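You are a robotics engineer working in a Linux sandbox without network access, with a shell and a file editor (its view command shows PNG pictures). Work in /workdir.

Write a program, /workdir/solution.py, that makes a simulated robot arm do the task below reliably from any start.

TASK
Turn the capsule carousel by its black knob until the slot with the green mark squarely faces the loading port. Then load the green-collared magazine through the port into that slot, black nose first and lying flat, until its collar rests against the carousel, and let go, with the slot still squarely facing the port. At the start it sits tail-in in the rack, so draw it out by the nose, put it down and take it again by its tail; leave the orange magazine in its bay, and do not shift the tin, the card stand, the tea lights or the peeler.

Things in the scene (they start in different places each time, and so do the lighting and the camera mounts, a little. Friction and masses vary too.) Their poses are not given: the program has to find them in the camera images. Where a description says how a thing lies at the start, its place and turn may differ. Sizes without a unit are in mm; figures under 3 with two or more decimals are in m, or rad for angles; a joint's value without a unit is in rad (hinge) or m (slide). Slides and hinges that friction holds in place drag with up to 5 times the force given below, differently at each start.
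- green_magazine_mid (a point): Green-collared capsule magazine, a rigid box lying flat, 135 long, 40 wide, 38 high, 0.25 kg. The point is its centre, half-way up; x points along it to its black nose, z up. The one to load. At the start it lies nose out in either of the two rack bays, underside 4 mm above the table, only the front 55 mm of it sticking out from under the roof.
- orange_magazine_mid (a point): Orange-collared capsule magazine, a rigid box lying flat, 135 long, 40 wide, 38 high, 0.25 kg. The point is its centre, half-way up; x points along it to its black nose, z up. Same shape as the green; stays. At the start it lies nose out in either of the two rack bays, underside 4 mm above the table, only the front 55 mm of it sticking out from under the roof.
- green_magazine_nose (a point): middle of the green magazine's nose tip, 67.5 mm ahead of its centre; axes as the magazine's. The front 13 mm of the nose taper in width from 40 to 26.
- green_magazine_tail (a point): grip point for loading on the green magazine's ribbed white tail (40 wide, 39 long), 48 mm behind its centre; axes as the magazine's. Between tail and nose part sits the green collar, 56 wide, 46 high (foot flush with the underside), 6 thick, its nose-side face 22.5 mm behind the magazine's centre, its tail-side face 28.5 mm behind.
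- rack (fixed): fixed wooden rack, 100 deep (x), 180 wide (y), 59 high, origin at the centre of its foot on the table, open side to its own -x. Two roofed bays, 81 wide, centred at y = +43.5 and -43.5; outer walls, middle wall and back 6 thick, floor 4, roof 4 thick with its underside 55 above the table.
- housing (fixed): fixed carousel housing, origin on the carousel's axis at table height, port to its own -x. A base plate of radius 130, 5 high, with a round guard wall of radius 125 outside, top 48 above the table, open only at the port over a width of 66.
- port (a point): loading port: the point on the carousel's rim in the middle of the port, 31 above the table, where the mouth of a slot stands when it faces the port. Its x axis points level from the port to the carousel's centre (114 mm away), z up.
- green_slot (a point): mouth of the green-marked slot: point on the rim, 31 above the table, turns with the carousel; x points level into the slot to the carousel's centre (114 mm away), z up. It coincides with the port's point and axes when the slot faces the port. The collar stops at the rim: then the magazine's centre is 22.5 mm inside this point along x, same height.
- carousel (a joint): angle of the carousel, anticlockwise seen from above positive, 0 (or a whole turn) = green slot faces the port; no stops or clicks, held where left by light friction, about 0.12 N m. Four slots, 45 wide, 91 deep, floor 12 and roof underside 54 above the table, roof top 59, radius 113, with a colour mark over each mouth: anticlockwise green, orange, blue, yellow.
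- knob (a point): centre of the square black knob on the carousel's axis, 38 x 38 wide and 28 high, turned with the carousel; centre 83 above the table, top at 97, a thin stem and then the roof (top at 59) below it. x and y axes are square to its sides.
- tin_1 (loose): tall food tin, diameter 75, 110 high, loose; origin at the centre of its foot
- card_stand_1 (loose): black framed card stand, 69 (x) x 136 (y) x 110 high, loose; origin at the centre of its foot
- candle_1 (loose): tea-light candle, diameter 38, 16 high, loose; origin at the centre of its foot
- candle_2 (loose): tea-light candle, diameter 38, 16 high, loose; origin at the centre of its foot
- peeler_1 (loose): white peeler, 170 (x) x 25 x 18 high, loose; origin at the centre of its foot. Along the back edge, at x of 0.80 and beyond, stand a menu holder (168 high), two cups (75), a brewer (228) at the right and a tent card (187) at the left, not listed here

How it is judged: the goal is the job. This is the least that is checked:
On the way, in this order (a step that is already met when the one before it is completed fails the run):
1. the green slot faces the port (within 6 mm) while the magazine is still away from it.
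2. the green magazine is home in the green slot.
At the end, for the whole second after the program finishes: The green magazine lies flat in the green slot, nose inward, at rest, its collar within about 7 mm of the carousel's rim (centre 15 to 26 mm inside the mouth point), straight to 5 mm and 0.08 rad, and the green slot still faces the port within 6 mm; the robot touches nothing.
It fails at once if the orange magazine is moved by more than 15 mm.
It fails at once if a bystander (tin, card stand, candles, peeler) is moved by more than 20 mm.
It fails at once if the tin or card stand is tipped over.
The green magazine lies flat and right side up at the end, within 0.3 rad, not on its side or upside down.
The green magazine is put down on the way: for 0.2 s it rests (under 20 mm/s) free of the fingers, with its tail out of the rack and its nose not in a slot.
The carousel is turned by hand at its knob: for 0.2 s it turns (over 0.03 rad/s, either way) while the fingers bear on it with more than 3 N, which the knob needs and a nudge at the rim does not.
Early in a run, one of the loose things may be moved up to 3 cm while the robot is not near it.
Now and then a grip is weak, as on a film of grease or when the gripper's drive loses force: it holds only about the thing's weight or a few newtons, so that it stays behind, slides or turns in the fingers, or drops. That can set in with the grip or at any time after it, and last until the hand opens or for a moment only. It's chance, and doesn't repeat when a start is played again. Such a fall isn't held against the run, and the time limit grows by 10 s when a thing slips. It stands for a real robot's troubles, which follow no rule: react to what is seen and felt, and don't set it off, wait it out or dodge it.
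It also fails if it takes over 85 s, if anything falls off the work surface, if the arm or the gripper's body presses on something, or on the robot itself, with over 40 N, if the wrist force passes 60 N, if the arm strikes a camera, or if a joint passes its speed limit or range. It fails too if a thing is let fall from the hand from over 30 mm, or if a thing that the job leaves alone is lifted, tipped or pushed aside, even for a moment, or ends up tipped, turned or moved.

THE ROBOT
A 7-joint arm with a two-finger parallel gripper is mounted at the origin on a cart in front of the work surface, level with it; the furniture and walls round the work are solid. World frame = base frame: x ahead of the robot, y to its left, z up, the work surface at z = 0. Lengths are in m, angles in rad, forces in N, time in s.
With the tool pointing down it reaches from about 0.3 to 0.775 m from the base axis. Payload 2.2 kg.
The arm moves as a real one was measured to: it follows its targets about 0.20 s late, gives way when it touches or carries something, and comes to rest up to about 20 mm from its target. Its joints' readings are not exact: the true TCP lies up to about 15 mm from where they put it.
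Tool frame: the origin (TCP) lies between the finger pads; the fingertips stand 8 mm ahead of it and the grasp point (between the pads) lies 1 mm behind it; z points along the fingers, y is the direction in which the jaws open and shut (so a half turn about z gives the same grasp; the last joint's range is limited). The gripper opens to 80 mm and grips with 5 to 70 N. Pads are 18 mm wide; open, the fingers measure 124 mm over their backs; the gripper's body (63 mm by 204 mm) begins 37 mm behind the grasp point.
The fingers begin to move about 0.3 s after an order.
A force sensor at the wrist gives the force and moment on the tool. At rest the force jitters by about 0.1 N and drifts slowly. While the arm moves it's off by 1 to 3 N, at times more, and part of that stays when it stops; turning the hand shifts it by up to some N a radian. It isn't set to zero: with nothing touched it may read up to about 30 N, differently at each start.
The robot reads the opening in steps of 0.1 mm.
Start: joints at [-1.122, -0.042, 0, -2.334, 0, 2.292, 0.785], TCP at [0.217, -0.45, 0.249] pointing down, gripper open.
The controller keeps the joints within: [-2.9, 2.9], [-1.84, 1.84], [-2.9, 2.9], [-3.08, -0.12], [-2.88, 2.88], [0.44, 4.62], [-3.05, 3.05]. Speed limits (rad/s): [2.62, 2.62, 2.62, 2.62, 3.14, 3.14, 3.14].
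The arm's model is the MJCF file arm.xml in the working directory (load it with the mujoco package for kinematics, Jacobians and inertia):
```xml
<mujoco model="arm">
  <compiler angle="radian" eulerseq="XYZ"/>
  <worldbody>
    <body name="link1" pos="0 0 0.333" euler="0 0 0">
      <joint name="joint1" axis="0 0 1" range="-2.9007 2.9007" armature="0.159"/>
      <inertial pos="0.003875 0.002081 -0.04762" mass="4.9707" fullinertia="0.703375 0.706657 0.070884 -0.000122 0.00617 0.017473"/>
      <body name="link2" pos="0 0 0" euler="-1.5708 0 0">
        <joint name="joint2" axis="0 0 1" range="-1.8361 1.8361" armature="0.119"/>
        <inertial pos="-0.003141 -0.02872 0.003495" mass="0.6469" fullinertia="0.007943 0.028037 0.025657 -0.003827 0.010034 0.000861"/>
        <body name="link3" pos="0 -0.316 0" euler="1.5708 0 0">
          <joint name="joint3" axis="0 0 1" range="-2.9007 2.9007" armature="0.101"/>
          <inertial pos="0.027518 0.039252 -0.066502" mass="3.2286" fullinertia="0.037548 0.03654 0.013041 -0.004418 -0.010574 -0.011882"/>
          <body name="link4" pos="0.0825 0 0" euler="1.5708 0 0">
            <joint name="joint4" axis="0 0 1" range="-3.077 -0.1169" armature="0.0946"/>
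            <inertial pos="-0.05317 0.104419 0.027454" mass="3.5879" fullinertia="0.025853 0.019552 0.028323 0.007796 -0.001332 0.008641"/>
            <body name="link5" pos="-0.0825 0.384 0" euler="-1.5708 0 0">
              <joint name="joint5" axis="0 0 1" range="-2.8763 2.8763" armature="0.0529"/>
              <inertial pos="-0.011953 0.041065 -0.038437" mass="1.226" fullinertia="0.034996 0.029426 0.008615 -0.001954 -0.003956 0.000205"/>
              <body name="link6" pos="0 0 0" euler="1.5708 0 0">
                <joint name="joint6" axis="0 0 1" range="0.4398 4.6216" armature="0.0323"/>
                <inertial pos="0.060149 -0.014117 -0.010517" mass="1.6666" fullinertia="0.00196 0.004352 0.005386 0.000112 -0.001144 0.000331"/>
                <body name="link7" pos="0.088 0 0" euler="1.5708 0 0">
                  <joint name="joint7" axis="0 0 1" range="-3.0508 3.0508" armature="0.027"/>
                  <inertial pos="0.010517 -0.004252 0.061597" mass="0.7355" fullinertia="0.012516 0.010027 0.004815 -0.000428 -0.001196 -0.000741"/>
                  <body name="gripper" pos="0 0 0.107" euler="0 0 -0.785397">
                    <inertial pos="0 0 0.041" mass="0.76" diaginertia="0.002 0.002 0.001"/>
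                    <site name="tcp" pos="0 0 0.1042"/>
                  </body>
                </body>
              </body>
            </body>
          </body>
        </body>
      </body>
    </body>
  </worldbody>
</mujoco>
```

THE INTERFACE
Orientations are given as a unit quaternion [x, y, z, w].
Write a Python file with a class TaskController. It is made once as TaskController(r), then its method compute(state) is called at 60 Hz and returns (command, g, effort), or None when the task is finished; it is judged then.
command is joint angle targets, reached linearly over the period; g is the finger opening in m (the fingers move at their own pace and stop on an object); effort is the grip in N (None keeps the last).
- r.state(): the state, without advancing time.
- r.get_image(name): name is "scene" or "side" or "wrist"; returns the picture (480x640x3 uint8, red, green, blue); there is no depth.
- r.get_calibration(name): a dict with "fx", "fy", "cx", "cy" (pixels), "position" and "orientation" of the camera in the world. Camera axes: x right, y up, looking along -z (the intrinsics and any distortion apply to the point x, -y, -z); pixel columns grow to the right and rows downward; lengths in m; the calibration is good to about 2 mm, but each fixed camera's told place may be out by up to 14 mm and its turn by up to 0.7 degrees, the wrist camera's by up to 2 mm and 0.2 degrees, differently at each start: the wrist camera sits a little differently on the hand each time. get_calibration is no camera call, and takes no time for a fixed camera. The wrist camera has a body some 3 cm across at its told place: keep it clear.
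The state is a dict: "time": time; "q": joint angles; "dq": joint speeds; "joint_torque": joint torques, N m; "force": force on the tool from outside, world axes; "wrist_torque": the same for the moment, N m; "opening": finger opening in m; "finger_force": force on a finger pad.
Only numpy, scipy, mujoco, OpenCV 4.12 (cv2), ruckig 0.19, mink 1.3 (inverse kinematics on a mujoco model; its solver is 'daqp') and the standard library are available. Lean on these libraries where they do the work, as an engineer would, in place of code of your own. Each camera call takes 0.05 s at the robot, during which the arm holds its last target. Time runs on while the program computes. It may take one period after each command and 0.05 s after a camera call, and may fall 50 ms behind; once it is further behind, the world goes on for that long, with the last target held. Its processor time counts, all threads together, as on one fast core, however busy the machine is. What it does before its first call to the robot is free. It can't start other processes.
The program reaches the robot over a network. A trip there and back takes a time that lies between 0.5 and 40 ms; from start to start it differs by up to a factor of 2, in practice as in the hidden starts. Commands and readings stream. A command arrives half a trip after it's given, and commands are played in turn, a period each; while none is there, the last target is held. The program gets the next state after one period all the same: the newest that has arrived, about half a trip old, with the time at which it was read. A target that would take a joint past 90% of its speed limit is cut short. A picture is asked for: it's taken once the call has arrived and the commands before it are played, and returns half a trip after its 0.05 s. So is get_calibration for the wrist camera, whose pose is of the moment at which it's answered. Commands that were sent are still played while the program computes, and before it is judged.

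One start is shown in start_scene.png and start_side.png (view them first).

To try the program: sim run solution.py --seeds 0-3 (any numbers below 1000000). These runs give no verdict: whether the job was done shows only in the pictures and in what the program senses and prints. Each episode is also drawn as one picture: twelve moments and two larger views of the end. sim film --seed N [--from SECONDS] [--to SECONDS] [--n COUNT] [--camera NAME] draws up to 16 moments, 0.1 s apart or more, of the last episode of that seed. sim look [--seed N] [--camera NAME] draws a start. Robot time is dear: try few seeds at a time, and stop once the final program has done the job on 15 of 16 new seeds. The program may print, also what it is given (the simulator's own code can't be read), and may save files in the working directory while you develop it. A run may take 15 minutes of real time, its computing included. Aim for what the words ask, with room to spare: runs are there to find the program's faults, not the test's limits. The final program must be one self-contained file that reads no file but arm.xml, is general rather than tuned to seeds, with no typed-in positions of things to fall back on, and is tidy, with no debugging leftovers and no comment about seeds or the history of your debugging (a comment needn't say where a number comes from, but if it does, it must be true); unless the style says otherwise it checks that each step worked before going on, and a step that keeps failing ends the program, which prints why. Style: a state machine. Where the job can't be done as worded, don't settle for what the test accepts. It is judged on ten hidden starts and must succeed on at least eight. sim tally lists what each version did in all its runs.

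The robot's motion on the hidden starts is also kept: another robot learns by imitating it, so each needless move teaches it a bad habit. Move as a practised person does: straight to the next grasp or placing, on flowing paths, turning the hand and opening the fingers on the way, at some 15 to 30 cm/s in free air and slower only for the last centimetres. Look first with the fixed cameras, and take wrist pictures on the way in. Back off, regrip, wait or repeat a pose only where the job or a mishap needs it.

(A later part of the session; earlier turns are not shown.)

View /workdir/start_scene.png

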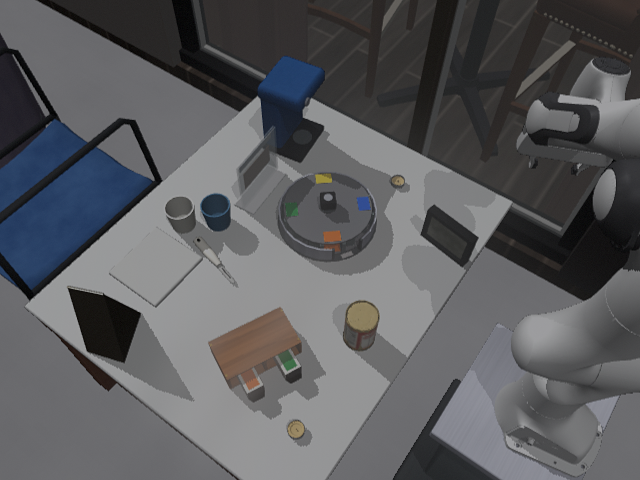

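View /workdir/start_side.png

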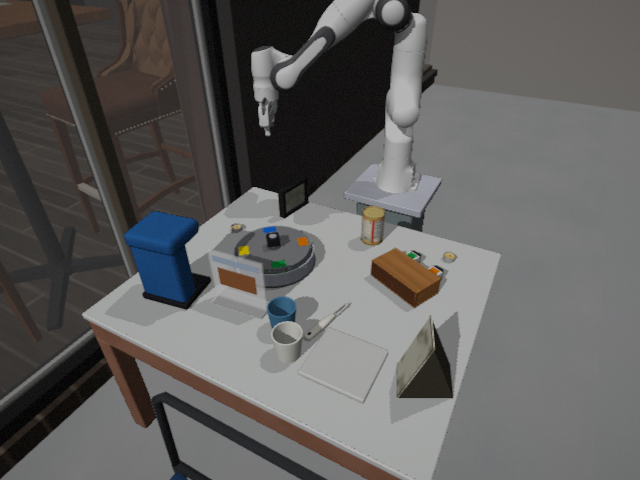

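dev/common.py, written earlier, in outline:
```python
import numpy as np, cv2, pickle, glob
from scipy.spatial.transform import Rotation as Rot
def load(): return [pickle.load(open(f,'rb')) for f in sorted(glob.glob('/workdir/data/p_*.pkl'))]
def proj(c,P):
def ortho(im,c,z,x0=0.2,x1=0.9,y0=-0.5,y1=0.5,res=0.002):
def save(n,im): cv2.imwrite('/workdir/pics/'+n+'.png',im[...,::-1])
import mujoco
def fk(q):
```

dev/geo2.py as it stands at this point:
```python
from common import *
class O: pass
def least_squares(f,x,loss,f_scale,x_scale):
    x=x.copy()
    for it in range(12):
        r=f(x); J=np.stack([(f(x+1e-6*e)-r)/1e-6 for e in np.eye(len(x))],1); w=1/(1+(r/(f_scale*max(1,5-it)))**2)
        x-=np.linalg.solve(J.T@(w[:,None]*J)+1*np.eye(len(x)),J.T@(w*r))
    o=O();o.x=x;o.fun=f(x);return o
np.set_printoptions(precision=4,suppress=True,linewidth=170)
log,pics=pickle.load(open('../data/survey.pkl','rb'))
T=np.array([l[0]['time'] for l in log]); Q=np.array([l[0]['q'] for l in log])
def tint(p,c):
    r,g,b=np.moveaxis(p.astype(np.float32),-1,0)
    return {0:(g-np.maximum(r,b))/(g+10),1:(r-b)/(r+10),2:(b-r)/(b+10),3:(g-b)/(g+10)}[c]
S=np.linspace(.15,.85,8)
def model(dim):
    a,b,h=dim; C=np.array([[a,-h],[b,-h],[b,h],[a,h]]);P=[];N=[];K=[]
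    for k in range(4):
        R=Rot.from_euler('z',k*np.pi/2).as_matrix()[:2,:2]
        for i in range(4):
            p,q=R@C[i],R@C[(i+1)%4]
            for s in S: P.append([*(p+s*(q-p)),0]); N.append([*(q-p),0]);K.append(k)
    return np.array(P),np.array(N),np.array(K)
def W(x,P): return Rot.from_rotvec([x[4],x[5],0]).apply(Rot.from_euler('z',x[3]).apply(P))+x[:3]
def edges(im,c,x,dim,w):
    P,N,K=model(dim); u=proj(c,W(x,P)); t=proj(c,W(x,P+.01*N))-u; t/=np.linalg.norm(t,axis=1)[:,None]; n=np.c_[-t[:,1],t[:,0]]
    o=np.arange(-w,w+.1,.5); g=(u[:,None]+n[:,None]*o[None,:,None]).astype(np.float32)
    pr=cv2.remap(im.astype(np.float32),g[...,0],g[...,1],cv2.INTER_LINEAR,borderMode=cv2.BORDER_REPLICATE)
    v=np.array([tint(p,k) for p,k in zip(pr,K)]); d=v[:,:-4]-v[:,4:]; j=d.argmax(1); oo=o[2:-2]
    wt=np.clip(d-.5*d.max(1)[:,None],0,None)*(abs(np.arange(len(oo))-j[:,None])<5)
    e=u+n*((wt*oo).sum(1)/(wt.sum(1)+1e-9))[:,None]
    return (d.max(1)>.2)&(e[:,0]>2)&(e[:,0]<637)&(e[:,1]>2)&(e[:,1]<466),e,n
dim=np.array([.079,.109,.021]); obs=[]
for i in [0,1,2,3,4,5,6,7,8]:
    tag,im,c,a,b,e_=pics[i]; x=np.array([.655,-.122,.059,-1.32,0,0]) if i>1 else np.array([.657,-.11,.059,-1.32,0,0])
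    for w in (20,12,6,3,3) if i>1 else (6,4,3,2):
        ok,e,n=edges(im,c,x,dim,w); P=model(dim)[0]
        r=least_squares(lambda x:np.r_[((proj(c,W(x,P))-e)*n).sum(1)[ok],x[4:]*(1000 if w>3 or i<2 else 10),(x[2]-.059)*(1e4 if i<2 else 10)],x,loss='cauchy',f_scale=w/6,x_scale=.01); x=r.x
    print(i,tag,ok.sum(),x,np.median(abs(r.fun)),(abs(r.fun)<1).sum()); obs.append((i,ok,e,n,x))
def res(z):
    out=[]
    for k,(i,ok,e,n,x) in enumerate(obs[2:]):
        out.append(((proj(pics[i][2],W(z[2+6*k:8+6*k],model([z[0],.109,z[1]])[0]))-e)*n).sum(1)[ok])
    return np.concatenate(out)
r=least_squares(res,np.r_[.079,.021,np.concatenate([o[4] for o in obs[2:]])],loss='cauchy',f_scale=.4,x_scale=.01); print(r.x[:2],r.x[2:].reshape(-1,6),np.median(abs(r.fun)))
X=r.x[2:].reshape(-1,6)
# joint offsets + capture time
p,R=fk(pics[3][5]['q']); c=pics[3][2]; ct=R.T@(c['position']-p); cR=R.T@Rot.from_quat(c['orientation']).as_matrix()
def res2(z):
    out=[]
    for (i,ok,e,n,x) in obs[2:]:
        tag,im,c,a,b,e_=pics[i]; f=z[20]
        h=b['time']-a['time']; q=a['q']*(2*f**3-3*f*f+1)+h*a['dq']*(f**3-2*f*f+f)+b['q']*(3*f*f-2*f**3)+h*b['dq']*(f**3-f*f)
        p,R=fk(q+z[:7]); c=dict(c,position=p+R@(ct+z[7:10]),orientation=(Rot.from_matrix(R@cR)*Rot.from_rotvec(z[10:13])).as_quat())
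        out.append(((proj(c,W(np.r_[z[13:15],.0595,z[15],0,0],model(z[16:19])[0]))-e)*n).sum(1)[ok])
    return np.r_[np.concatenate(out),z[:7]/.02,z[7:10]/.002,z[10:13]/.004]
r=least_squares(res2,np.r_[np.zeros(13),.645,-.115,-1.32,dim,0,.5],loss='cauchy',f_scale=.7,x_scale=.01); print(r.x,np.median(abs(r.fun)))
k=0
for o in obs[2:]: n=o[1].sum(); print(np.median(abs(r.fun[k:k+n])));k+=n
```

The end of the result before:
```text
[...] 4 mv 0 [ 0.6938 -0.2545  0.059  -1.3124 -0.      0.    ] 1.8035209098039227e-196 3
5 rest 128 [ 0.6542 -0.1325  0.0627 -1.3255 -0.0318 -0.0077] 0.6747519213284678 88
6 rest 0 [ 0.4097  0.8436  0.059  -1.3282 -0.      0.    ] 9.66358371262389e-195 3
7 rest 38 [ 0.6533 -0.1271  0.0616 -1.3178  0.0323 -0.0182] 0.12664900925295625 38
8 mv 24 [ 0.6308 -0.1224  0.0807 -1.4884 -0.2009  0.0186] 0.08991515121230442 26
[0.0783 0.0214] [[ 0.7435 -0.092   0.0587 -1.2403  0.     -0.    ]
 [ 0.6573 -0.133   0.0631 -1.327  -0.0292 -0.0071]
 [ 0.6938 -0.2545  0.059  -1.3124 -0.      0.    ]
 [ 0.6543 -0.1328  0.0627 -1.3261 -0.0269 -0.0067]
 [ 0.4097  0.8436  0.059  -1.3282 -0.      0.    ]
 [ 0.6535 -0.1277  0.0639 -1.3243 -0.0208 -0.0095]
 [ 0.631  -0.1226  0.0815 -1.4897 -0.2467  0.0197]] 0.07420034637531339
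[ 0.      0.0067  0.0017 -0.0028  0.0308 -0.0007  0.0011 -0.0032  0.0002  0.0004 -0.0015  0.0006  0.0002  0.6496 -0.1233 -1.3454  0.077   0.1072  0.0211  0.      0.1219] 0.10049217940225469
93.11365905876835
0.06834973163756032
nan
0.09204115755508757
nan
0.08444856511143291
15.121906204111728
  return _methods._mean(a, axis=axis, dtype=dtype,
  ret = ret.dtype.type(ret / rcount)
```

```bash
cd /workdir/dev; python - <<'E'
s=open('geo2.py').read()
s=s.replace("[.655,-.122,.059,-1.32,0,0]","[.654,-.129,.062,-1.32,0,0]").replace("dim=np.array([.079","""p,R=fk(pics[3][5]['q']); c=pics[3][2]; ct=R.T@(c['position']-p); cR=R.T@Rot.from_quat(c['orientation']).as_matrix()
for tag,im,c,a,b,e_ in pics[2:]:
    p,R=fk(a['q']*.6+.4*b['q']); c.update(position=p+R@ct,orientation=Rot.from_matrix(R@cR).as_quat())
pics[3][5]['q']=pics[3][3]['q']*.6+.4*pics[3][4]['q']
dim=np.array([.079""").replace("(20,12,6,3,3)","(25,12,6,3,3,3)").replace("(x[2]-.059)*(1e4 if i<2 else 10)","(x[2]-.059)*(1e4 if i<2 else 200 if w>3 else 10)").replace("(1000 if w>3 or i<2 else 10)","(100 if w>6 or i<2 else 10)")
s=s.replace("d.max(1)>.2","d.max(1)>.15").replace("w=1/(1+(r/(f_scale*max(1,5-it)))**2)","w=1/(1+(r/(f_scale*max(1,5-it)))**2); w[-(3 if len(x)==6 else 13 if len(x)==21 else 1):]=1")
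open('geo2.py','w').write(s)
E
python geo2.py
```

```text
0 scene 128 [ 0.6563 -0.1137  0.059  -1.3362  0.0051  0.0023] 0.44931902888385017 131
1 side 128 [ 0.6476 -0.1264  0.059  -1.3427  0.0041 -0.0027] 0.27318148716387036 131
2 mv 64 [ 0.6552 -0.1325  0.0665 -1.3276 -0.0699 -0.0138] 0.17644061485170792 57
3 rest 64 [ 0.6581 -0.1324  0.0632 -1.327  -0.0512  0.0205] 0.19238884300742487 51
4 mv 64 [ 0.6583 -0.1327  0.0623 -1.327  -0.0486  0.0272] 0.16720071497734607 52
5 rest 128 [ 0.6542 -0.1325  0.0627 -1.3255 -0.0323 -0.0075] 0.6821307348255121 88
6 rest 97 [ 0.6512 -0.134   0.0637 -1.3247 -0.0261 -0.009 ] 0.8610527580221307 54
7 rest 67 [ 0.6561 -0.1367  0.0626 -1.3151  0.021  -0.0095] 0.16330841827798007 58
8 mv 44 [ 0.6571 -0.132   0.0682 -1.3017 -0.01   -0.047 ] 0.15404890818249395 47
[0.0783 0.0214] [[ 0.6557 -0.132   0.0608 -1.3279 -0.0281 -0.0065]
 [ 0.6574 -0.133   0.0628 -1.327  -0.0273 -0.0045]
 [ 0.6575 -0.1332  0.0624 -1.3272 -0.0286 -0.0026]
 [ 0.6543 -0.1328  0.0626 -1.3261 -0.0268 -0.0069]
 [ 0.6514 -0.1338  0.0636 -1.3239 -0.0271 -0.0069]
 [ 0.6559 -0.1368  0.064  -1.3235 -0.0185 -0.0091]
 [ 0.6567 -0.1335  0.0652 -1.3131 -0.0227 -0.0153]] 0.0736613868513231
[-0.      0.0053  0.0062 -0.0086  0.0301  0.0035  0.0002  0.0005  0.0022 -0.0007 -0.0002 -0.0002  0.0006  0.6505 -0.1245 -1.3399  0.0769  0.107   0.021   0.      0.4261] 0.11155700621945808
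0.06844478227681489
0.07646764637772563
0.11180768087814791
0.11436491581563525
0.14958737953348944
0.1187167115041643
0.15763517581514608
```

```bash
cd /workdir/dev; cat > a_head.py <<'E'
"""Turn the capsule carousel to the green slot and load the green magazine into it.

A state machine (TaskController) on top of three parts:
  Belief   one Kalman filter for the poses of the things, the errors of the cameras and the
           offsets of the joint readings, fed with colour edges found in the pictures;
  Planner  finds a smooth path for the magazine and the hand that holds it among the bystanders;
  Servo    turns a reference motion into joint targets for the soft, sticky, late arm.
Lengths are in m, angles in rad. Long computations are generators, run a slice per period.
"""
import time
from collections import deque

import cv2
import mujoco
import numpy as np
from ruckig import InputParameter, OutputParameter, Ruckig
from scipy.interpolate import BSpline, CubicHermiteSpline, CubicSpline
from scipy.spatial.transform import Rotation

cv2.setNumThreads(1)
DT = 1 / 60
UP = np.array([0.0, 0.0, 1.0])

# Magazine (own frame: origin at its centre, x to the nose).
HALF_LENGTH, HALF_WIDTH, HALF_HEIGHT = 0.0675, 0.020, 0.019
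COLLAR_X, COLLAR_HALF_WIDTH, COLLAR_TOP = (-0.0285, -0.0225), 0.028, 0.027
STRIPE_X, STRIPE_HALF_WIDTH, STRIPE_Z = (-0.0155, 0.0495), 0.013, 0.0195
WEIGHT = 0.25 * 9.81
# Rack.
RACK_HALF, RACK_TOP, RACK_FLOOR, BAY_Y = (0.050, 0.090), 0.059, 0.004, 0.0435
# Carousel and housing.
MARK_R, MARK_HALF_WIDTH, MARK_Z = (0.077, 0.107), 0.021, 0.0595
TAB_R, TAB_HALF_WIDTH, TAB_Z = (0.116, 0.128), 0.015, 0.0055
MOUTH_R, BASE_R, SLOT_Z, KNOB_Z, KNOB_WIDTH = 0.114, 0.130, 0.033, 0.083, 0.038
# Bystanders.
TIN_R, TIN_TOP, CANDLE_R, CANDLE_TOP = 0.0375, 0.110, 0.019, 0.016
CARD_HALF, CARD_TOP, PEELER_HALF, PEELER_TOP = (0.0345, 0.068), 0.110, (0.085, 0.0125), 0.018
BACK_ROW_X = 0.80


class Failure(Exception):
    """The job cannot go on; the message says why."""


# ------------------------------------------------------------------ geometry

def wrap(angle):
    return (angle + np.pi) % (2 * np.pi) - np.pi


def heading(angle):
    return np.array([np.cos(angle), np.sin(angle), 0.0])


def bearing(vector):
    return np.arctan2(vector[1], vector[0])


def turn(rotvec):
    return cv2.Rodrigues(np.asarray(rotvec, float))[0]


def attitude(yaw, pitch=0.0, roll=0.0):
    """Rotation matrix; a positive pitch lowers the x axis."""
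    return turn([0, 0, yaw]) @ turn([0, pitch, 0]) @ turn([roll, 0, 0])


def rectangle(xs, half_width, z):
    return np.array([[xs[0], -half_width, z], [xs[1], -half_width, z],
                     [xs[1], half_width, z], [xs[0], half_width, z]])


class Arm:
    """Kinematics and inertia of the arm."""

    def __init__(self):
        self.model = mujoco.MjModel.from_xml_path("arm.xml")
        self.data = mujoco.MjData(self.model)

    def pose(self, q):
        self.data.qpos[:] = q
        mujoco.mj_kinematics(self.model, self.data)
        return self.data.site_xpos[0].copy(), self.data.site_xmat[0].reshape(3, 3).copy()

    def jacobian(self, point):
        """Of a point on the hand, at the configuration last given to pose()."""
        jac = np.zeros((6, 7))
        mujoco.mj_comPos(self.model, self.data)
        mujoco.mj_jac(self.model, self.data, jac[:3], jac[3:], point, self.model.nbody - 1)
        return jac

    def torque(self, q, dq, ddq):
        """Joint torques that the motion takes, gravity apart."""
        moving, still = np.zeros(7), np.zeros(7)
        for out, speed, acceleration in ((moving, dq, ddq), (still, 0.0, 0.0)):
            self.data.qpos[:], self.data.qvel[:], self.data.qacc[:] = q, speed, acceleration
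            mujoco.mj_inverse(self.model, self.data)
            out[:] = self.data.qfrc_inverse
        return moving - still

    def solve(self, position, rotation, q):
        """Joint angles near q that give a tool pose; joint 3 is left as it is."""
        q, free = q.copy(), [0, 1, 3, 4, 5, 6]
        for _ in range(3):
            p, r = self.pose(q)
            error = np.r_[position - p, cv2.Rodrigues(rotation @ r.T)[0].ravel()]
            jac = self.jacobian(p)[:, free]
            q[free] += np.linalg.solve(jac.T @ jac + 1e-6 * np.eye(6), jac.T @ error)
        return q


E
cat > b_vision.py <<'E'
# ------------------------------------------------------------------ seeing

class View:
    """A picture with the pose of its camera (optical axes: x right, y down, z ahead)."""

    def __init__(self, image, lens, position, rotation):
        self.image, self.lens, self.position, self.rotation = image, lens, position, rotation

    def project(self, points):
        p = (points - self.position) @ self.rotation
        return p[..., :2] / np.maximum(p[..., 2:], 1e-3) * self.lens[:2] + self.lens[2:]

    def sample(self, pixels):
        pixels = pixels.astype(np.float32)
        return cv2.remap(self.image, pixels[..., 0], pixels[..., 1], cv2.INTER_LINEAR)


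class TopView:
    """A picture redrawn as a map of the level plane at height z (rows along x, columns along y)."""

    def __init__(self, view, z, low=(0.24, -0.50), high=(BACK_ROW_X + 0.04, 0.52), cell=0.002):
        self.low, self.cell = np.array(low), cell
        rows, columns = ((np.array(high) - low) / cell).astype(int)
        fx, fy, cx, cy = view.lens
        plane = np.array([[0, cell, low[0]], [cell, 0, low[1]], [0, 0, z]])
        plane[:, 2] -= view.position
        warp = np.array([[fx, 0, cx], [0, fy, cy], [0, 0, 1]]) @ view.rotation.T @ plane
        self.image = cv2.warpPerspective(view.image, warp, (columns, rows),
                                         flags=cv2.INTER_LINEAR | cv2.WARP_INVERSE_MAP,
                                         borderValue=(128, 128, 128))
        self.hsv = cv2.cvtColor(self.image, cv2.COLOR_RGB2HSV)

    def mask(self, colour):
        hues, saturation = COLOURS[colour]
        return cv2.inRange(self.hsv, (hues[0], saturation, 22), (hues[1], 255, 255))

    def place(self, pixels):
        return np.asarray(pixels, float)[..., ::-1] * self.cell + self.low

    def pixel(self, places):
        return np.rint((np.asarray(places)[..., :2] - self.low)[..., ::-1] / self.cell).astype(int)

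    def blobs(self, mask, least_area):
        """Outlines, in metres, of the patches of a mask; the largest first."""
        outlines = cv2.findContours(mask, cv2.RETR_EXTERNAL, cv2.CHAIN_APPROX_SIMPLE)[0]
        outlines = [self.place(o[:, 0]).astype(np.float32) for o in outlines if len(o) > 3]
        return sorted((o for o in outlines if cv2.contourArea(o) > least_area),
                      key=cv2.contourArea, reverse=True)

    def round_brush(self, diameter):
        size = int(diameter / self.cell) // 2 * 2 + 1
        return cv2.getStructuringElement(cv2.MORPH_ELLIPSE, (size, size))


# OpenCV hue range and least saturation.
COLOURS = {"green": ((50, 88), 75), "blue": ((98, 122), 90), "yellow": ((20, 35), 100),
           "orange": ((5, 19), 100), "wood": ((4, 17), 85), "gold": ((16, 30), 62)}
MARK_COLOURS = ("green", "orange", "blue", "yellow")


def tint(pixels, colour):
    """How much of a colour the pixels have, whatever the light on them."""
    r, g, b = np.moveaxis(pixels.astype(np.float32), -1, 0)
    if colour == "white":
        return (r + g + b) / ((r + g + b).max(axis=-1, keepdims=True) + 30)
    strong, weak = {"green": (g, np.maximum(r, b)), "blue": (b, r), "yellow": (g, b),
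                    "orange": (r, b), "wood": (r, b)}[colour]
    return (strong - weak) / (strong + 10)


class Outline:
    """Points on the colour edges of a thing, in its own frame, each with its outward direction."""

    def __init__(self, *edges):
        """An edge is (colour, start, end); seen from above, the colour lies to its left."""
        points, outward, colours = [], [], []
        for colour, start, end in edges:
            length = np.linalg.norm(end - start)
            count = int(np.clip(length / 0.004, 4, 12))
            points += list(start + np.linspace(0.15, 0.85, count)[:, None] * (end - start))
            outward += [np.cross(end - start, UP) / length] * count
            colours += [colour] * count
        self.points, self.outward, self.colours = map(np.array, (points, outward, colours))

    def search(self, view, position, rotation, reach):
        """Finds the edges within reach (pixels) of where the pose puts them.

        Returns which points were found, their pixels and the edges' normals in the picture."""
        points = self.points @ rotation.T + position
        pixels = view.project(points)
        along = view.project(points + 1e-3 * np.cross(UP, self.outward) @ rotation.T) - pixels
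        normals = np.c_[-along[:, 1], along[:, 0]] / np.linalg.norm(along, axis=1)[:, None]
        offsets = np.arange(-reach - 1, reach + 1.1, 0.5)
        profiles = view.sample(pixels[:, None] + normals[:, None] * offsets[:, None])
        level = np.zeros(profiles.shape[:2])
        for colour in set(self.colours):
            level[self.colours == colour] = tint(profiles[self.colours == colour], colour)
        drop = level[:, :-4] - level[:, 4:]
        peak = drop.max(axis=1)
        weight = np.maximum(drop - 0.5 * peak[:, None], 0) + 1e-9
        weight *= np.abs(np.arange(drop.shape[1]) - drop.argmax(axis=1)[:, None]) < 5
        pixels = pixels + normals * (weight @ offsets[2:-2] / weight.sum(axis=1))[:, None]
        inside = np.all((pixels > 4) & (pixels < (635, 463)), axis=1)
        return inside & (peak > 0.17), pixels, normals


def sides(colour, corners):
    return [(colour, corners[i], corners[(i + 1) % 4]) for i in range(4)]


MARKS = Outline(*[edge for k, colour in enumerate(MARK_COLOURS) for edge in sides(
    colour, rectangle(MARK_R, MARK_HALF_WIDTH, MARK_Z) @ attitude(k * np.pi / 2).T)])
TAB = Outline(*sides("white", rectangle(TAB_R, TAB_HALF_WIDTH, TAB_Z))[::2] * 3)
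STRIPE = Outline(*sides("green", rectangle(STRIPE_X, STRIPE_HALF_WIDTH, STRIPE_Z)))
STRIPE_END = Outline(*sides("green", rectangle((0.018, STRIPE_X[1]), STRIPE_HALF_WIDTH, STRIPE_Z))[:3])


def rack_outline(eye):
    """The rack's silhouette from a point given in the rack's frame."""
    edges = []
    for colour, start, end in sides("wood", rectangle((-RACK_HALF[0], RACK_HALF[0]), RACK_HALF[1], RACK_TOP)):
        sink = RACK_TOP * UP * (np.cross(end - start, UP) @ (eye - start) > 0)
        edges.append((colour, start - sink, end - sink))
    return Outline(*edges)


class Shot:
    """A picture as it came: a wrist picture has the joint readings of its moment."""

    def __init__(self, camera, image, q=None, dq=None):
        self.camera, self.image, self.q, self.dq = camera, image, q, dq


class Belief:
    """Iterated Kalman filter over named blocks of unknowns.

    'joints' is what the joint readings lack; 'scene', 'side' and 'wrist' are the cameras' errors
    of place and turn; 'moment' is the error of one picture alone (place, turn, time);
    'axis', 'slot' and 'port' are the carousel's axis and the bearings of the green slot and the
    port from it; 'rack' is x, y, yaw; 'magazine' is x, y, z, yaw, pitch, roll."""

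    SPREAD = {"joints": [0.012] * 7, "scene": [0.008] * 3 + [0.007] * 3,
              "side": [0.008] * 3 + [0.007] * 3, "wrist": [0.0012] * 3 + [0.002] * 3,
              "moment": [0.0003] * 3 + [0.0012] * 3 + [0.006], "axis": [0.03] * 2, "slot": [0.2],
              "port": [0.1], "rack": [0.03, 0.03, 0.2], "magazine": [0.03] * 3 + [0.2] * 3}
    BLOCKS = {"marks": ("axis", "slot"), "tab": ("axis", "port"),
              "rack": ("rack",), "magazine": ("magazine",)}

    def __init__(self, arm, calibrations, q):
        self.arm, self.index, spread = arm, {}, []
        for name, values in self.SPREAD.items():
            self.index[name] = np.arange(len(values)) + len(spread)
            spread += values
        self.mean, self.covariance = np.zeros(len(spread)), np.diag(spread) ** 2
        self.lens, self.mount = {}, {}
        for name, c in calibrations.items():
            self.lens[name] = np.array([c["fx"], c["fy"], c["cx"], c["cy"]])
            self.mount[name] = (np.array(c["position"]),
                                Rotation.from_quat(c["orientation"]).as_matrix() * (1, -1, -1))
        p, r = arm.pose(q)
        self.mount["wrist"] = r.T @ (self.mount["wrist"][0] - p), r.T @ self.mount["wrist"][1]

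    def __getitem__(self, name):
        return self.mean[self.index[name]]

    def reset(self, name, value, spread=None):
        """Forgets what was known of a block."""
        i = self.index[name]
        self.mean[i] = value
        self.covariance[i, :] = self.covariance[:, i] = 0
        self.covariance[i, i] = np.square(self.SPREAD[name] if spread is None else spread)

    def view(self, shot, x=None):
        x = self.mean if x is None else x
        moment = x[self.index["moment"]]
        error = x[self.index[shot.camera]] + moment[:6]
        position, rotation = self.mount[shot.camera]
        position, rotation = position + error[:3], rotation @ turn(error[3:])
        if shot.camera == "wrist":
            p, r = self.arm.pose(shot.q + x[self.index["joints"]] + moment[6] * shot.dq)
            position, rotation = p + r @ position, r @ rotation
        return View(shot.image, self.lens[shot.camera], position, rotation)

    def pose(self, thing, x=None):
        x = self.mean if x is None else x
        v = np.concatenate([x[self.index[name]] for name in self.BLOCKS[thing]])
        if thing == "magazine":
            return v[:3], attitude(*v[3:])
        return np.array([v[0], v[1], 0.0]), turn([0, 0, v[2]])

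    def observe(self, shot, thing, outline, reach, least):
        """Fits an outline to a picture, searching within reach (m) at first.

        The fit is kept, and True returned, if at least `least` points end up on their edges."""
        self.reset("moment", 0.0)
        names = (shot.camera, "moment") + self.BLOCKS[thing] + ("joints",) * (shot.camera == "wrist")
        used = np.concatenate([self.index[name] for name in names])
        prior = self.covariance[np.ix_(used, used)]
        prior_information, x = np.linalg.inv(prior), self.mean.copy()

        def placed(x):
            view, (p, r) = self.view(shot, x), self.pose(thing, x)
            return view.project(outline.points @ r.T + p)

        view, (p, r) = self.view(shot), self.pose(thing)
        distance = np.linalg.norm(outline.points.mean(axis=0) @ r.T + p - view.position)
        for window in np.geomspace(max(reach * view.lens[0] / distance, 3), 2.5, 4):
            found, pixels, normals = outline.search(self.view(shot, x), *self.pose(thing, x), window)
            if found.sum() < least:
                return False
            here, steps = placed(x), np.eye(len(x))[used] * 1e-6
            jac = np.array([((placed(x + s) - here) * normals).sum(1) for s in steps]).T[found] * 1e6
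            miss, start = ((pixels - here) * normals).sum(1)[found], x[used].copy()
            for scale in np.geomspace(window, window / 5, 5):
                left = miss - jac @ (x[used] - start)
                weight = 1 / (1 + (left / scale) ** 2) ** 2 / max(0.6, window / 8) ** 2
                information = jac.T @ (weight[:, None] * jac)
                x[used] += np.linalg.solve(information + prior_information, jac.T @ (weight * left)
                                           - prior_information @ (x - self.mean)[used])
            yield
        if np.sum(np.abs(left) < 1.0) < least:
            return False
        gain = self.covariance[:, used] @ prior_information
        posterior = np.linalg.inv(information + prior_information)
        self.mean += gain @ (x - self.mean)[used]
        self.covariance += gain @ (posterior - prior) @ gain.T
        self.covariance = (self.covariance + self.covariance.T) / 2
        self.reset("moment", 0.0)
        return True


def centre_of(outline):
    m = cv2.moments(outline)
    return np.array([m["m10"], m["m01"]]) / m["m00"]


def find_carousel(view):
    """The axis and the green slot's bearing that explain most colour marks, or None."""
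    top = TopView(view, MARK_Z)
    radius = np.mean(MARK_R)
    marks = [(k, centre_of(blob)) for k, colour in enumerate(MARK_COLOURS)
             for blob in top.blobs(top.mask(colour), 4e-4) if cv2.contourArea(blob) < 2.2e-3]
    best, least_miss = None, 0.045
    for j, a in marks:
        for k, b in marks:
            if k > j:
                ends = radius * np.exp(0.5j * np.pi * np.array([j, k]))
                spin = complex(*(b - a)) / (ends[1] - ends[0])
                axis = complex(*(a + b)) / 2 - spin / abs(spin) * ends.mean()
                miss = sum(min([0.02] + [abs(axis + spin / abs(spin) * radius * 1j ** n - complex(*c))
                                         for m, c in marks if m == n]) for n in range(4))
                if miss < least_miss:
                    best, least_miss = (np.array([axis.real, axis.imag]), np.angle(spin)), miss
    return best


def find_port(view, axis):
    """Bearing of the white tab that lies on the dark base plate in the port, or None."""
    angles = np.radians(np.arange(0, 360, 0.5))
    angles = angles[np.cos(angles - bearing(view.position[:2] - axis)) > 0.35]

    def brightness(radii, offsets):
        spots = np.array([complex(r, y) for r in radii for y in offsets]) * np.exp(1j * angles)[:, None]
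        points = np.stack([spots.real + axis[0], spots.imag + axis[1], np.full(spots.shape, TAB_Z)], -1)
        return view.sample(view.project(points)).mean(axis=(1, 2)) + 5

    tab = brightness((0.120, 0.122, 0.124), (-0.012, -0.006, 0, 0.006, 0.012))
    beside = [brightness((0.119, 0.122), side * np.array([0.019, 0.023, 0.027])) for side in (-1, 1)]
    contrast = tab / np.maximum(*beside)
    return angles[contrast.argmax()] if contrast.max() > 1.5 else None


def find_stripe(view, z, **window):
    """Outlines of the green patches on the plane z, the largest first."""
    top = TopView(view, z, **window)
    return top.blobs(top.mask("green"), 2.5e-4)


def find_rack(view):
    """Rough pose of the rack and the middle of the green magazine's visible stripe, or None."""
    top = TopView(view, RACK_TOP / 2)
    wood = cv2.morphologyEx(top.mask("wood"), cv2.MORPH_OPEN, top.round_brush(0.04))
    for blob in top.blobs(wood, 0.012):
        centre, size, angle = cv2.minAreaRect(blob)
        yaw = np.radians(angle) + np.pi / 2 * (size[0] > size[1])
        for stripe in find_stripe(view, RACK_FLOOR + HALF_HEIGHT + STRIPE_Z):
            along, across = (centre_of(stripe) - centre) @ attitude(yaw)[:2, :2]
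            if 0.045 < abs(along) < 0.10 and abs(across) < 0.075:
                return np.array([*centre, wrap(yaw + np.pi * (along > 0))]), centre_of(stripe)
    return None


def find_discs(view, radius, z, count, taken):
    """Centres of gold-coloured discs (the tin's lid, the tea lights) outside the circles taken."""
    top = TopView(view, z)
    gold = top.mask("gold").astype(np.float32) / 255
    inner, outer = (top.round_brush(2 * r).astype(np.float32) for r in (0.92 * radius, 1.3 * radius))
    within, around = cv2.filter2D(gold, -1, inner), cv2.filter2D(gold, -1, outer)
    score = within / inner.sum() - 0.7 * (around - within) / (outer.sum() - inner.sum())
    score[top.pixel((BACK_ROW_X - 0.04, 0))[1]:] = 0
    discs = []
    while len(discs) < count:
        for centre, r in taken + [(c, 2 * radius) for c in discs]:
            cv2.circle(score, top.pixel(centre).tolist(), int(r / top.cell), 0, -1)
        if score.max() < 0.35:
            break
        near_best = (score > 0.95 * score.max()).astype(np.uint8)
        _, labels, _, centres = cv2.connectedComponentsWithStats(near_best)
        discs.append(top.place(centres[labels.flat[score.argmax()]]))
    return discs


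E
cat > tv.py <<'E'
import os,sys; os.chdir('/workdir'); sys.path.insert(0,'dev')
import common as C
exec(open('dev/a_head.py').read()+open('dev/b_vision.py').read())
np.set_printoptions(precision=3,suppress=True,linewidth=200)
def run(g):
    try:
        while True: next(g)
    except StopIteration as e: return e.value
arm=Arm(); tiles=[]
for n,d in enumerate(C.load()):
    t0=time.process_time()
    B=Belief(arm,{k:d[k][1] for k in ('scene','side','wrist')},d['state']['q']); sh=Shot('scene',d['scene'][0]); sd=Shot('side',d['side'][0])
    a,s=find_carousel(B.view(sh)); B.reset('axis',a);B.reset('slot',s); o1=run(B.observe(sh,'marks',MARKS,.008,50))
    p=find_port(B.view(sh),B['axis']); B.reset('port',p); o2=run(B.observe(sh,'tab',TAB,.005,12))
    rk,st=find_rack(B.view(sh)); B.reset('rack',rk); P,R=B.pose('rack'); o3=run(B.observe(sh,'rack',rack_outline((B.view(sh).position-P)@R),.014,22))
    yaw=B['rack'][2]+np.pi; B.reset('magazine',[*(st-.033*heading(yaw)[:2]),.023,yaw,0,0],[.02,.02,.0003,.04,.002,.002]); o4=run(B.observe(sh,'magazine',STRIPE_END,.006,10))
    v=B.view(sh); tin=find_discs(v,TIN_R,TIN_TOP,1,[(B['axis'],.15)]); cs=find_discs(v,CANDLE_R,CANDLE_TOP,2,[(B['axis'],.14),(B['rack'],.07),(tin[0],.05)])
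    P,R=B.pose('rack')
    print(n,o1,o2,o3,o4,B['axis'],np.degrees([B['slot'][0],B['port'][0],p]).round(1),B['rack'],(B['magazine'][:3]-P)@R,wrap(B['magazine'][3]-yaw).round(3),tin,cs,round(time.process_time()-t0,3))
    im=cv2.resize(sh.image,None,fx=1.5,fy=1.5)
    def dots(pts,c=(255,0,255)):
        for u in v.project(pts): cv2.circle(im,(u*1.5+.25).round().astype(int).tolist(),1,c,-1)
    for th,o in (('marks',MARKS),('tab',TAB),('rack',rack_outline((v.position-P)@R)),('magazine',STRIPE_END)):
        p_,r_=B.pose(th); dots(o.points@r_.T+p_)
    for c,r,z in [(tin[0],TIN_R,TIN_TOP)]+[(c,CANDLE_R,CANDLE_TOP) for c in cs]: dots(np.array([[*c,z]+r*heading(a) for a in np.arange(0,6.28,.5)]),(0,255,255))
    tiles.append(im[200:720,290:770])
C.save('z',np.vstack([np.hstack(tiles[i*4:i*4+4]) for i in range(3)]))
E
python tv.py
```

View /workdir/pics/z.png

```text
0 True True True True [ 0.659 -0.122] [-76.6 155.6 155. ] [0.515 0.355 0.345] [-0.04   0.045  0.023] -0.002 [array([0.412, 0.101])] [array([ 0.564, -0.379]), array([0.34 , 0.352])] 0.068
1 True True True True [ 0.645 -0.18 ] [ 23.1 122.9 123. ] [0.6   0.277 0.312] [-0.04  -0.043  0.023] 0.005 [array([0.396, 0.119])] [array([0.377, 0.339]), array([ 0.495, -0.361])] 0.063
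2 True True True True [ 0.589 -0.083] [-146.3  143.2  143. ] [0.627 0.211 0.148] [-0.037 -0.041  0.023] -0.003 [array([0.377, 0.1  ])] [array([ 0.529, -0.364]), array([0.332, 0.334])] 0.063
3 True True True True [ 0.566 -0.244] [-30.1 117.  120.5] [ 0.566  0.173 -0.572] [-0.036 -0.043  0.023] -0.001 [array([0.356, 0.098])] [array([0.345, 0.327]), array([ 0.511, -0.411])] 0.063
4 True True True True [ 0.671 -0.13 ] [-167.1  133.1  133. ] [ 0.589  0.365 -0.06 ] [-0.036  0.045  0.023] 0.003 [array([0.394, 0.082])] [array([ 0.528, -0.388]), array([0.417, 0.285])] 0.063
5 True True True True [ 0.666 -0.153] [-28.3 125.9 125.5] [ 0.587  0.227 -0.144] [-0.037  0.046  0.023] 0.001 [array([0.388, 0.076])] [array([0.399, 0.319]), array([ 0.521, -0.327])] 0.063
6 True True True True [ 0.664 -0.16 ] [ 82. 136. 136.] [0.524 0.368 0.482] [-0.04   0.043  0.023] -0.011 [array([0.389, 0.075])] [array([0.382, 0.293]), array([ 0.579, -0.382])] 0.062
7 True True True True [ 0.644 -0.124] [-104.8  130.2  130. ] [0.652 0.255 0.419] [-0.037  0.062  0.023] -0.006 [array([0.373, 0.123])] [array([0.344, 0.288]), array([ 0.531, -0.358])] 0.062
8 True True True True [ 0.659 -0.169] [ 23.9 149.5 149.5] [ 0.567  0.346 -0.05 ] [-0.037 -0.041  0.023] -0.009 [array([0.378, 0.111])] [array([ 0.529, -0.4  ]), array([0.394, 0.383])] 0.063
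9 True True True True [ 0.652 -0.12 ] [ 64.7 150.  150. ] [0.606 0.293 0.042] [-0.038  0.043  0.023] -0.002 [array([0.414, 0.114])] [array([0.337, 0.273]), array([ 0.505, -0.337])] 0.063
10 True True True True [ 0.667 -0.175] [-51.6 127.3 127. ] [0.608 0.296 0.007] [-0.037 -0.043  0.023] 0.002 [array([0.336, 0.161])] [array([ 0.495, -0.343]), array([0.35 , 0.388])] 0.062
11 True True True True [ 0.617 -0.116] [-151.1  124.2  124.5] [0.521 0.187 0.546] [-0.039 -0.044  0.023] 0.005 [array([0.368, 0.068])] [array([0.383, 0.273]), array([ 0.495, -0.413])] 0.063
12 True True True True [ 0.616 -0.059] [-93.2 128.7 128.5] [0.619 0.292 0.305] [-0.038 -0.042  0.023] -0.008 [array([0.351, 0.052])] [array([ 0.551, -0.38 ]), array([0.408, 0.347])] 0.063
13 True True True True [ 0.655 -0.126] [-162.4  131.7  131. ] [0.55  0.334 0.474] [-0.038 -0.041  0.023] -0.006 [array([0.428, 0.138])] [array([ 0.54 , -0.366]), array([0.352, 0.329])] 0.063
14 True True True True [ 0.666 -0.159] [  7.3 152.7 152.5] [ 0.523  0.243 -0.369] [-0.036 -0.045  0.023] 0.005 [array([0.374, 0.135])] [array([0.334, 0.351]), array([ 0.556, -0.317])] 0.062
15 True True True True [ 0.65  -0.139] [-39.8 123.6 123.5] [0.575 0.186 0.043] [-0.036 -0.045  0.023] 0.005 [array([0.359, 0.106])] [array([ 0.545, -0.389]), array([0.32 , 0.372])] 0.063
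16 True True True True [ 0.676 -0.172] [-121.8  135.9  135.5] [ 0.518  0.247 -0.141] [-0.036 -0.042  0.023] -0.011 [array([0.362, 0.104])] [array([ 0.565, -0.35 ]), array([0.36 , 0.337])] 0.063
17 True True True True [ 0.658 -0.159] [-15.9 134.3 134.5] [ 0.657  0.279 -0.421] [-0.036 -0.042  0.023] -0.009 [array([0.359, 0.127])] [array([0.369, 0.337]), array([ 0.487, -0.378])] 0.062
18 True True True True [ 0.644 -0.143] [ 66.4 125.  125. ] [0.611 0.353 0.22 ] [-0.04   0.043  0.023] 0.011 [array([0.413, 0.127])] [array([ 0.495, -0.385]), array([0.335, 0.245])] 0.061
19 True True True True [ 0.641 -0.115] [-107.1  125.1  125. ] [ 0.633  0.203 -0.222] [-0.035  0.045  0.023] -0.004 [array([0.403, 0.115])] [array([ 0.545, -0.329]), array([0.386, 0.355])] 0.063
20 True True True True [ 0.635 -0.169] [-66.1 140.2 139.5] [0.516 0.248 0.228] [-0.039  0.045  0.023] -0.008 [array([0.401, 0.102])] [array([0.345, 0.281]), array([ 0.563, -0.339])] 0.064
21 True True True True [ 0.66  -0.149] [-22.1 125.5 126. ] [0.53  0.335 0.716] [-0.04  -0.042  0.023] 0.007 [array([0.422, 0.06 ])] [array([ 0.541, -0.346]), array([0.319, 0.249])] 0.064
22 True True True True [ 0.632 -0.179] [-48.2 145.3 145.5] [ 0.572  0.236 -0.42 ] [-0.038 -0.045  0.023] -0.004 [array([0.383, 0.118])] [array([0.359, 0.359]), array([ 0.545, -0.341])] 0.063
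23 True True True True [ 0.65  -0.145] [-15.7 126.4 126. ] [ 0.628  0.231 -0.043] [-0.038  0.044  0.023] -0.007 [array([0.392, 0.122])] [array([0.336, 0.344]), array([ 0.559, -0.383])] 0.063
```

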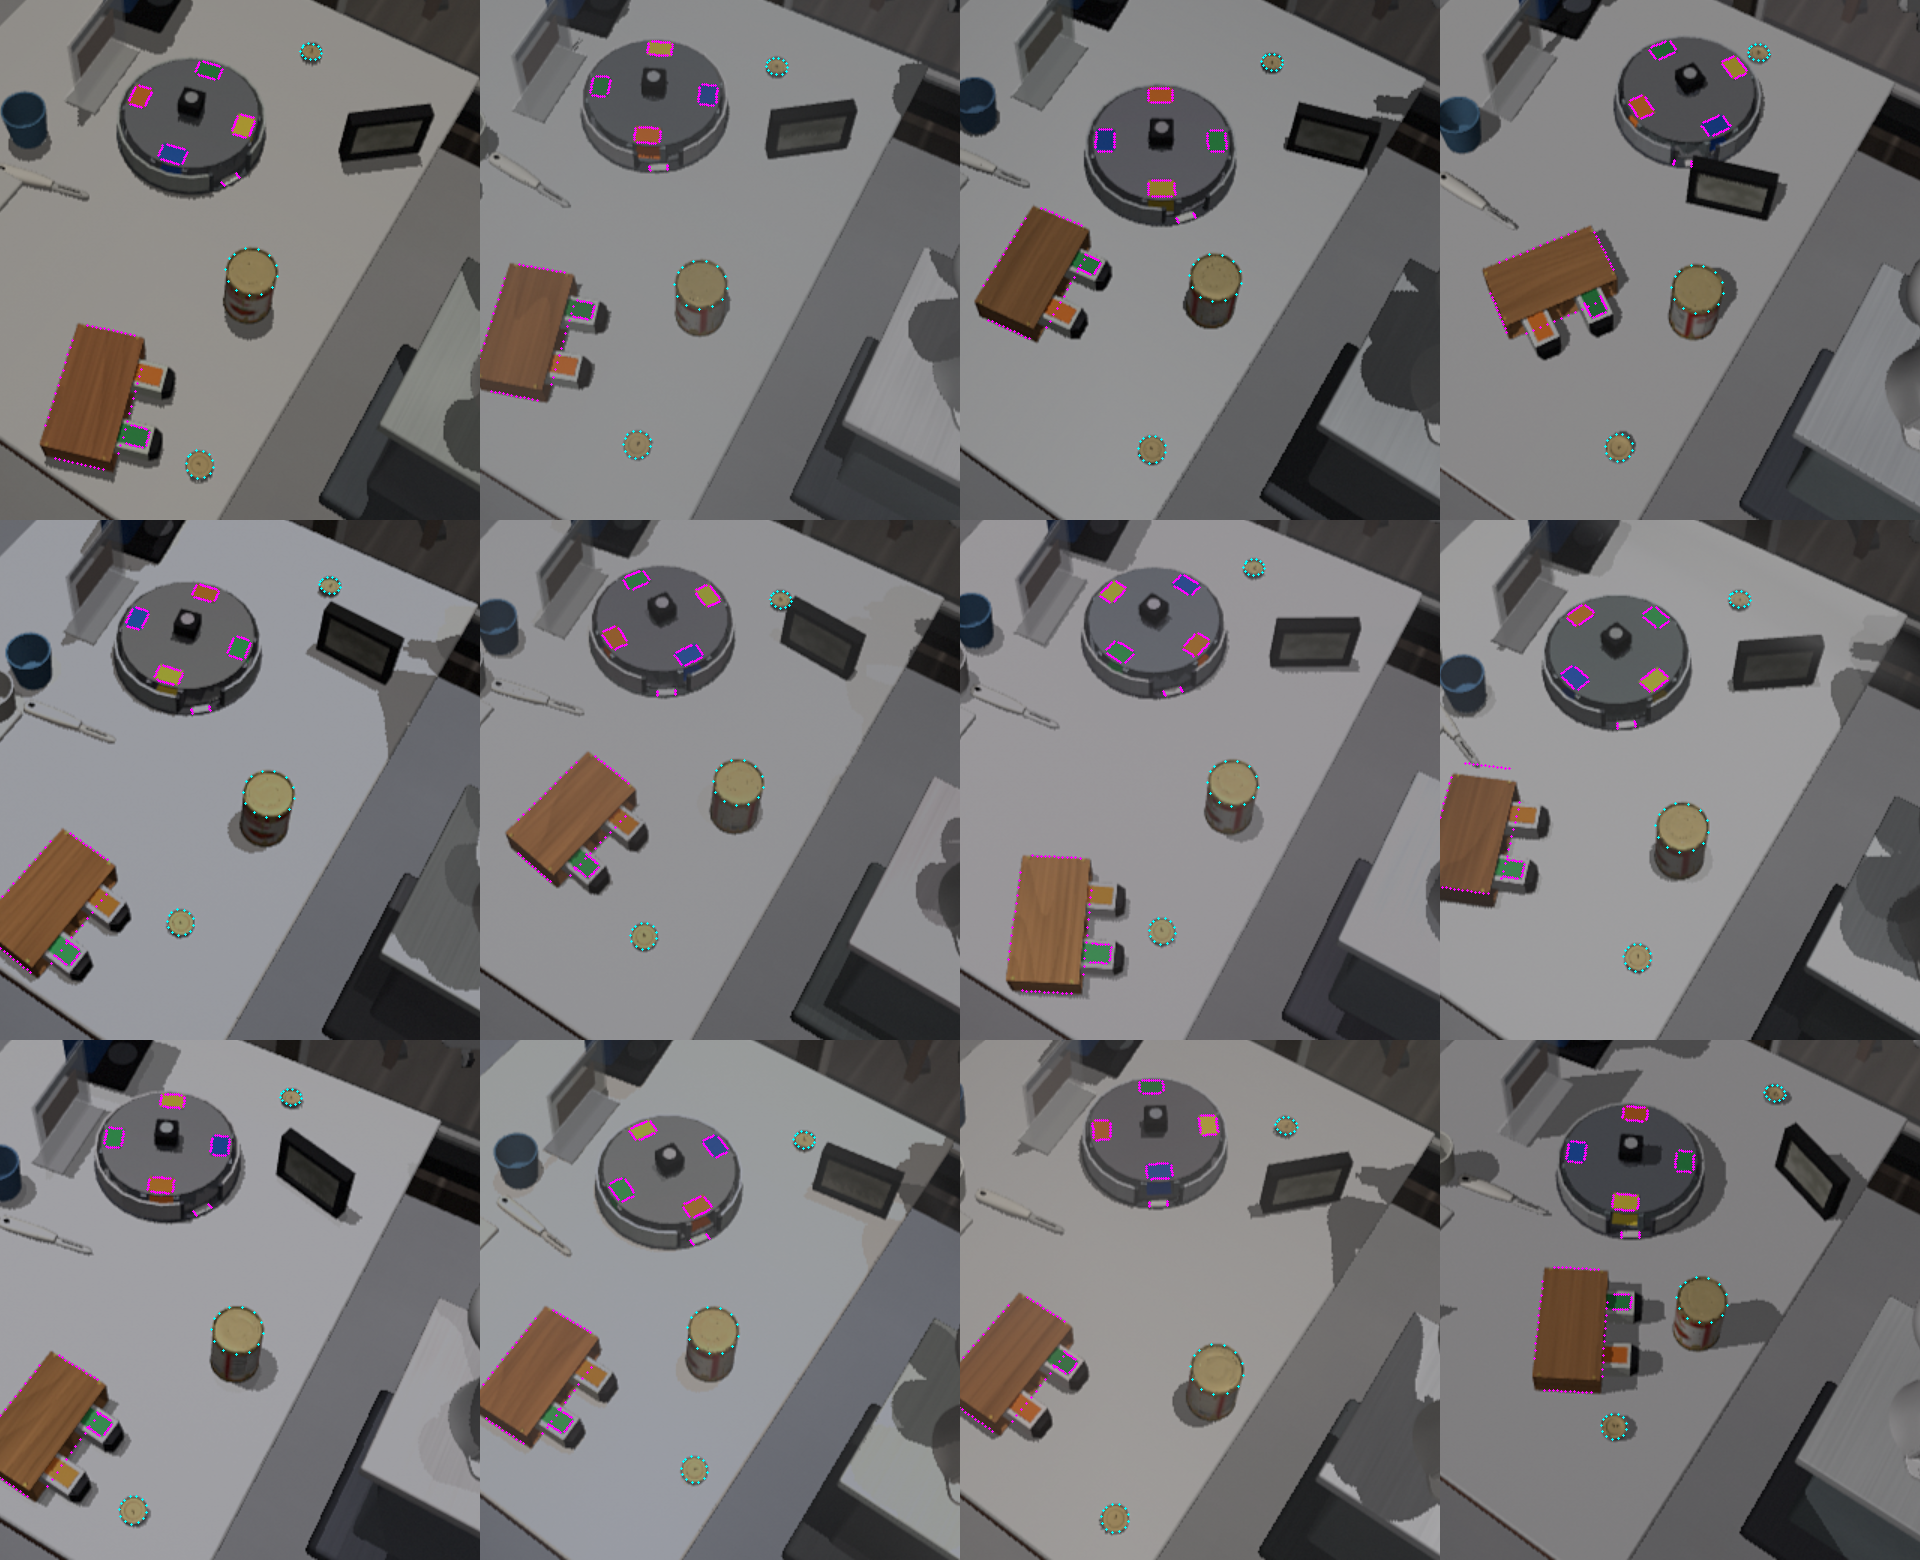

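```bash
cd /workdir/dev; python -c "
from common import *
D=load()
def crop(im,c,P,h=70,s=5):
    u,v=proj(c,np.array(P)).astype(int); u=min(max(u,h),640-h); v=min(max(v,h),480-h)
    return cv2.resize(im[v-h:v+h,u-h:u+h],None,fx=s,fy=s,interpolation=cv2.INTER_CUBIC)
d=D[3];e=D[8]
a=np.vstack([np.hstack([crop(*d['scene'],[.47,-.12,.03]),crop(*d['side'],[.47,-.12,.03])]),np.hstack([cv2.resize(np.vstack([np.hstack([D[i]['wrist'][0][200:,:280] for i in r]) for r in ((0,8),(11,20))]),(700,700)),crop(*e['side'],[.4,-.25,.03],50,7)])])
save('z',np.clip(a*1.5,0,255).astype(np.uint8))
"
```

View /workdir/pics/z.png

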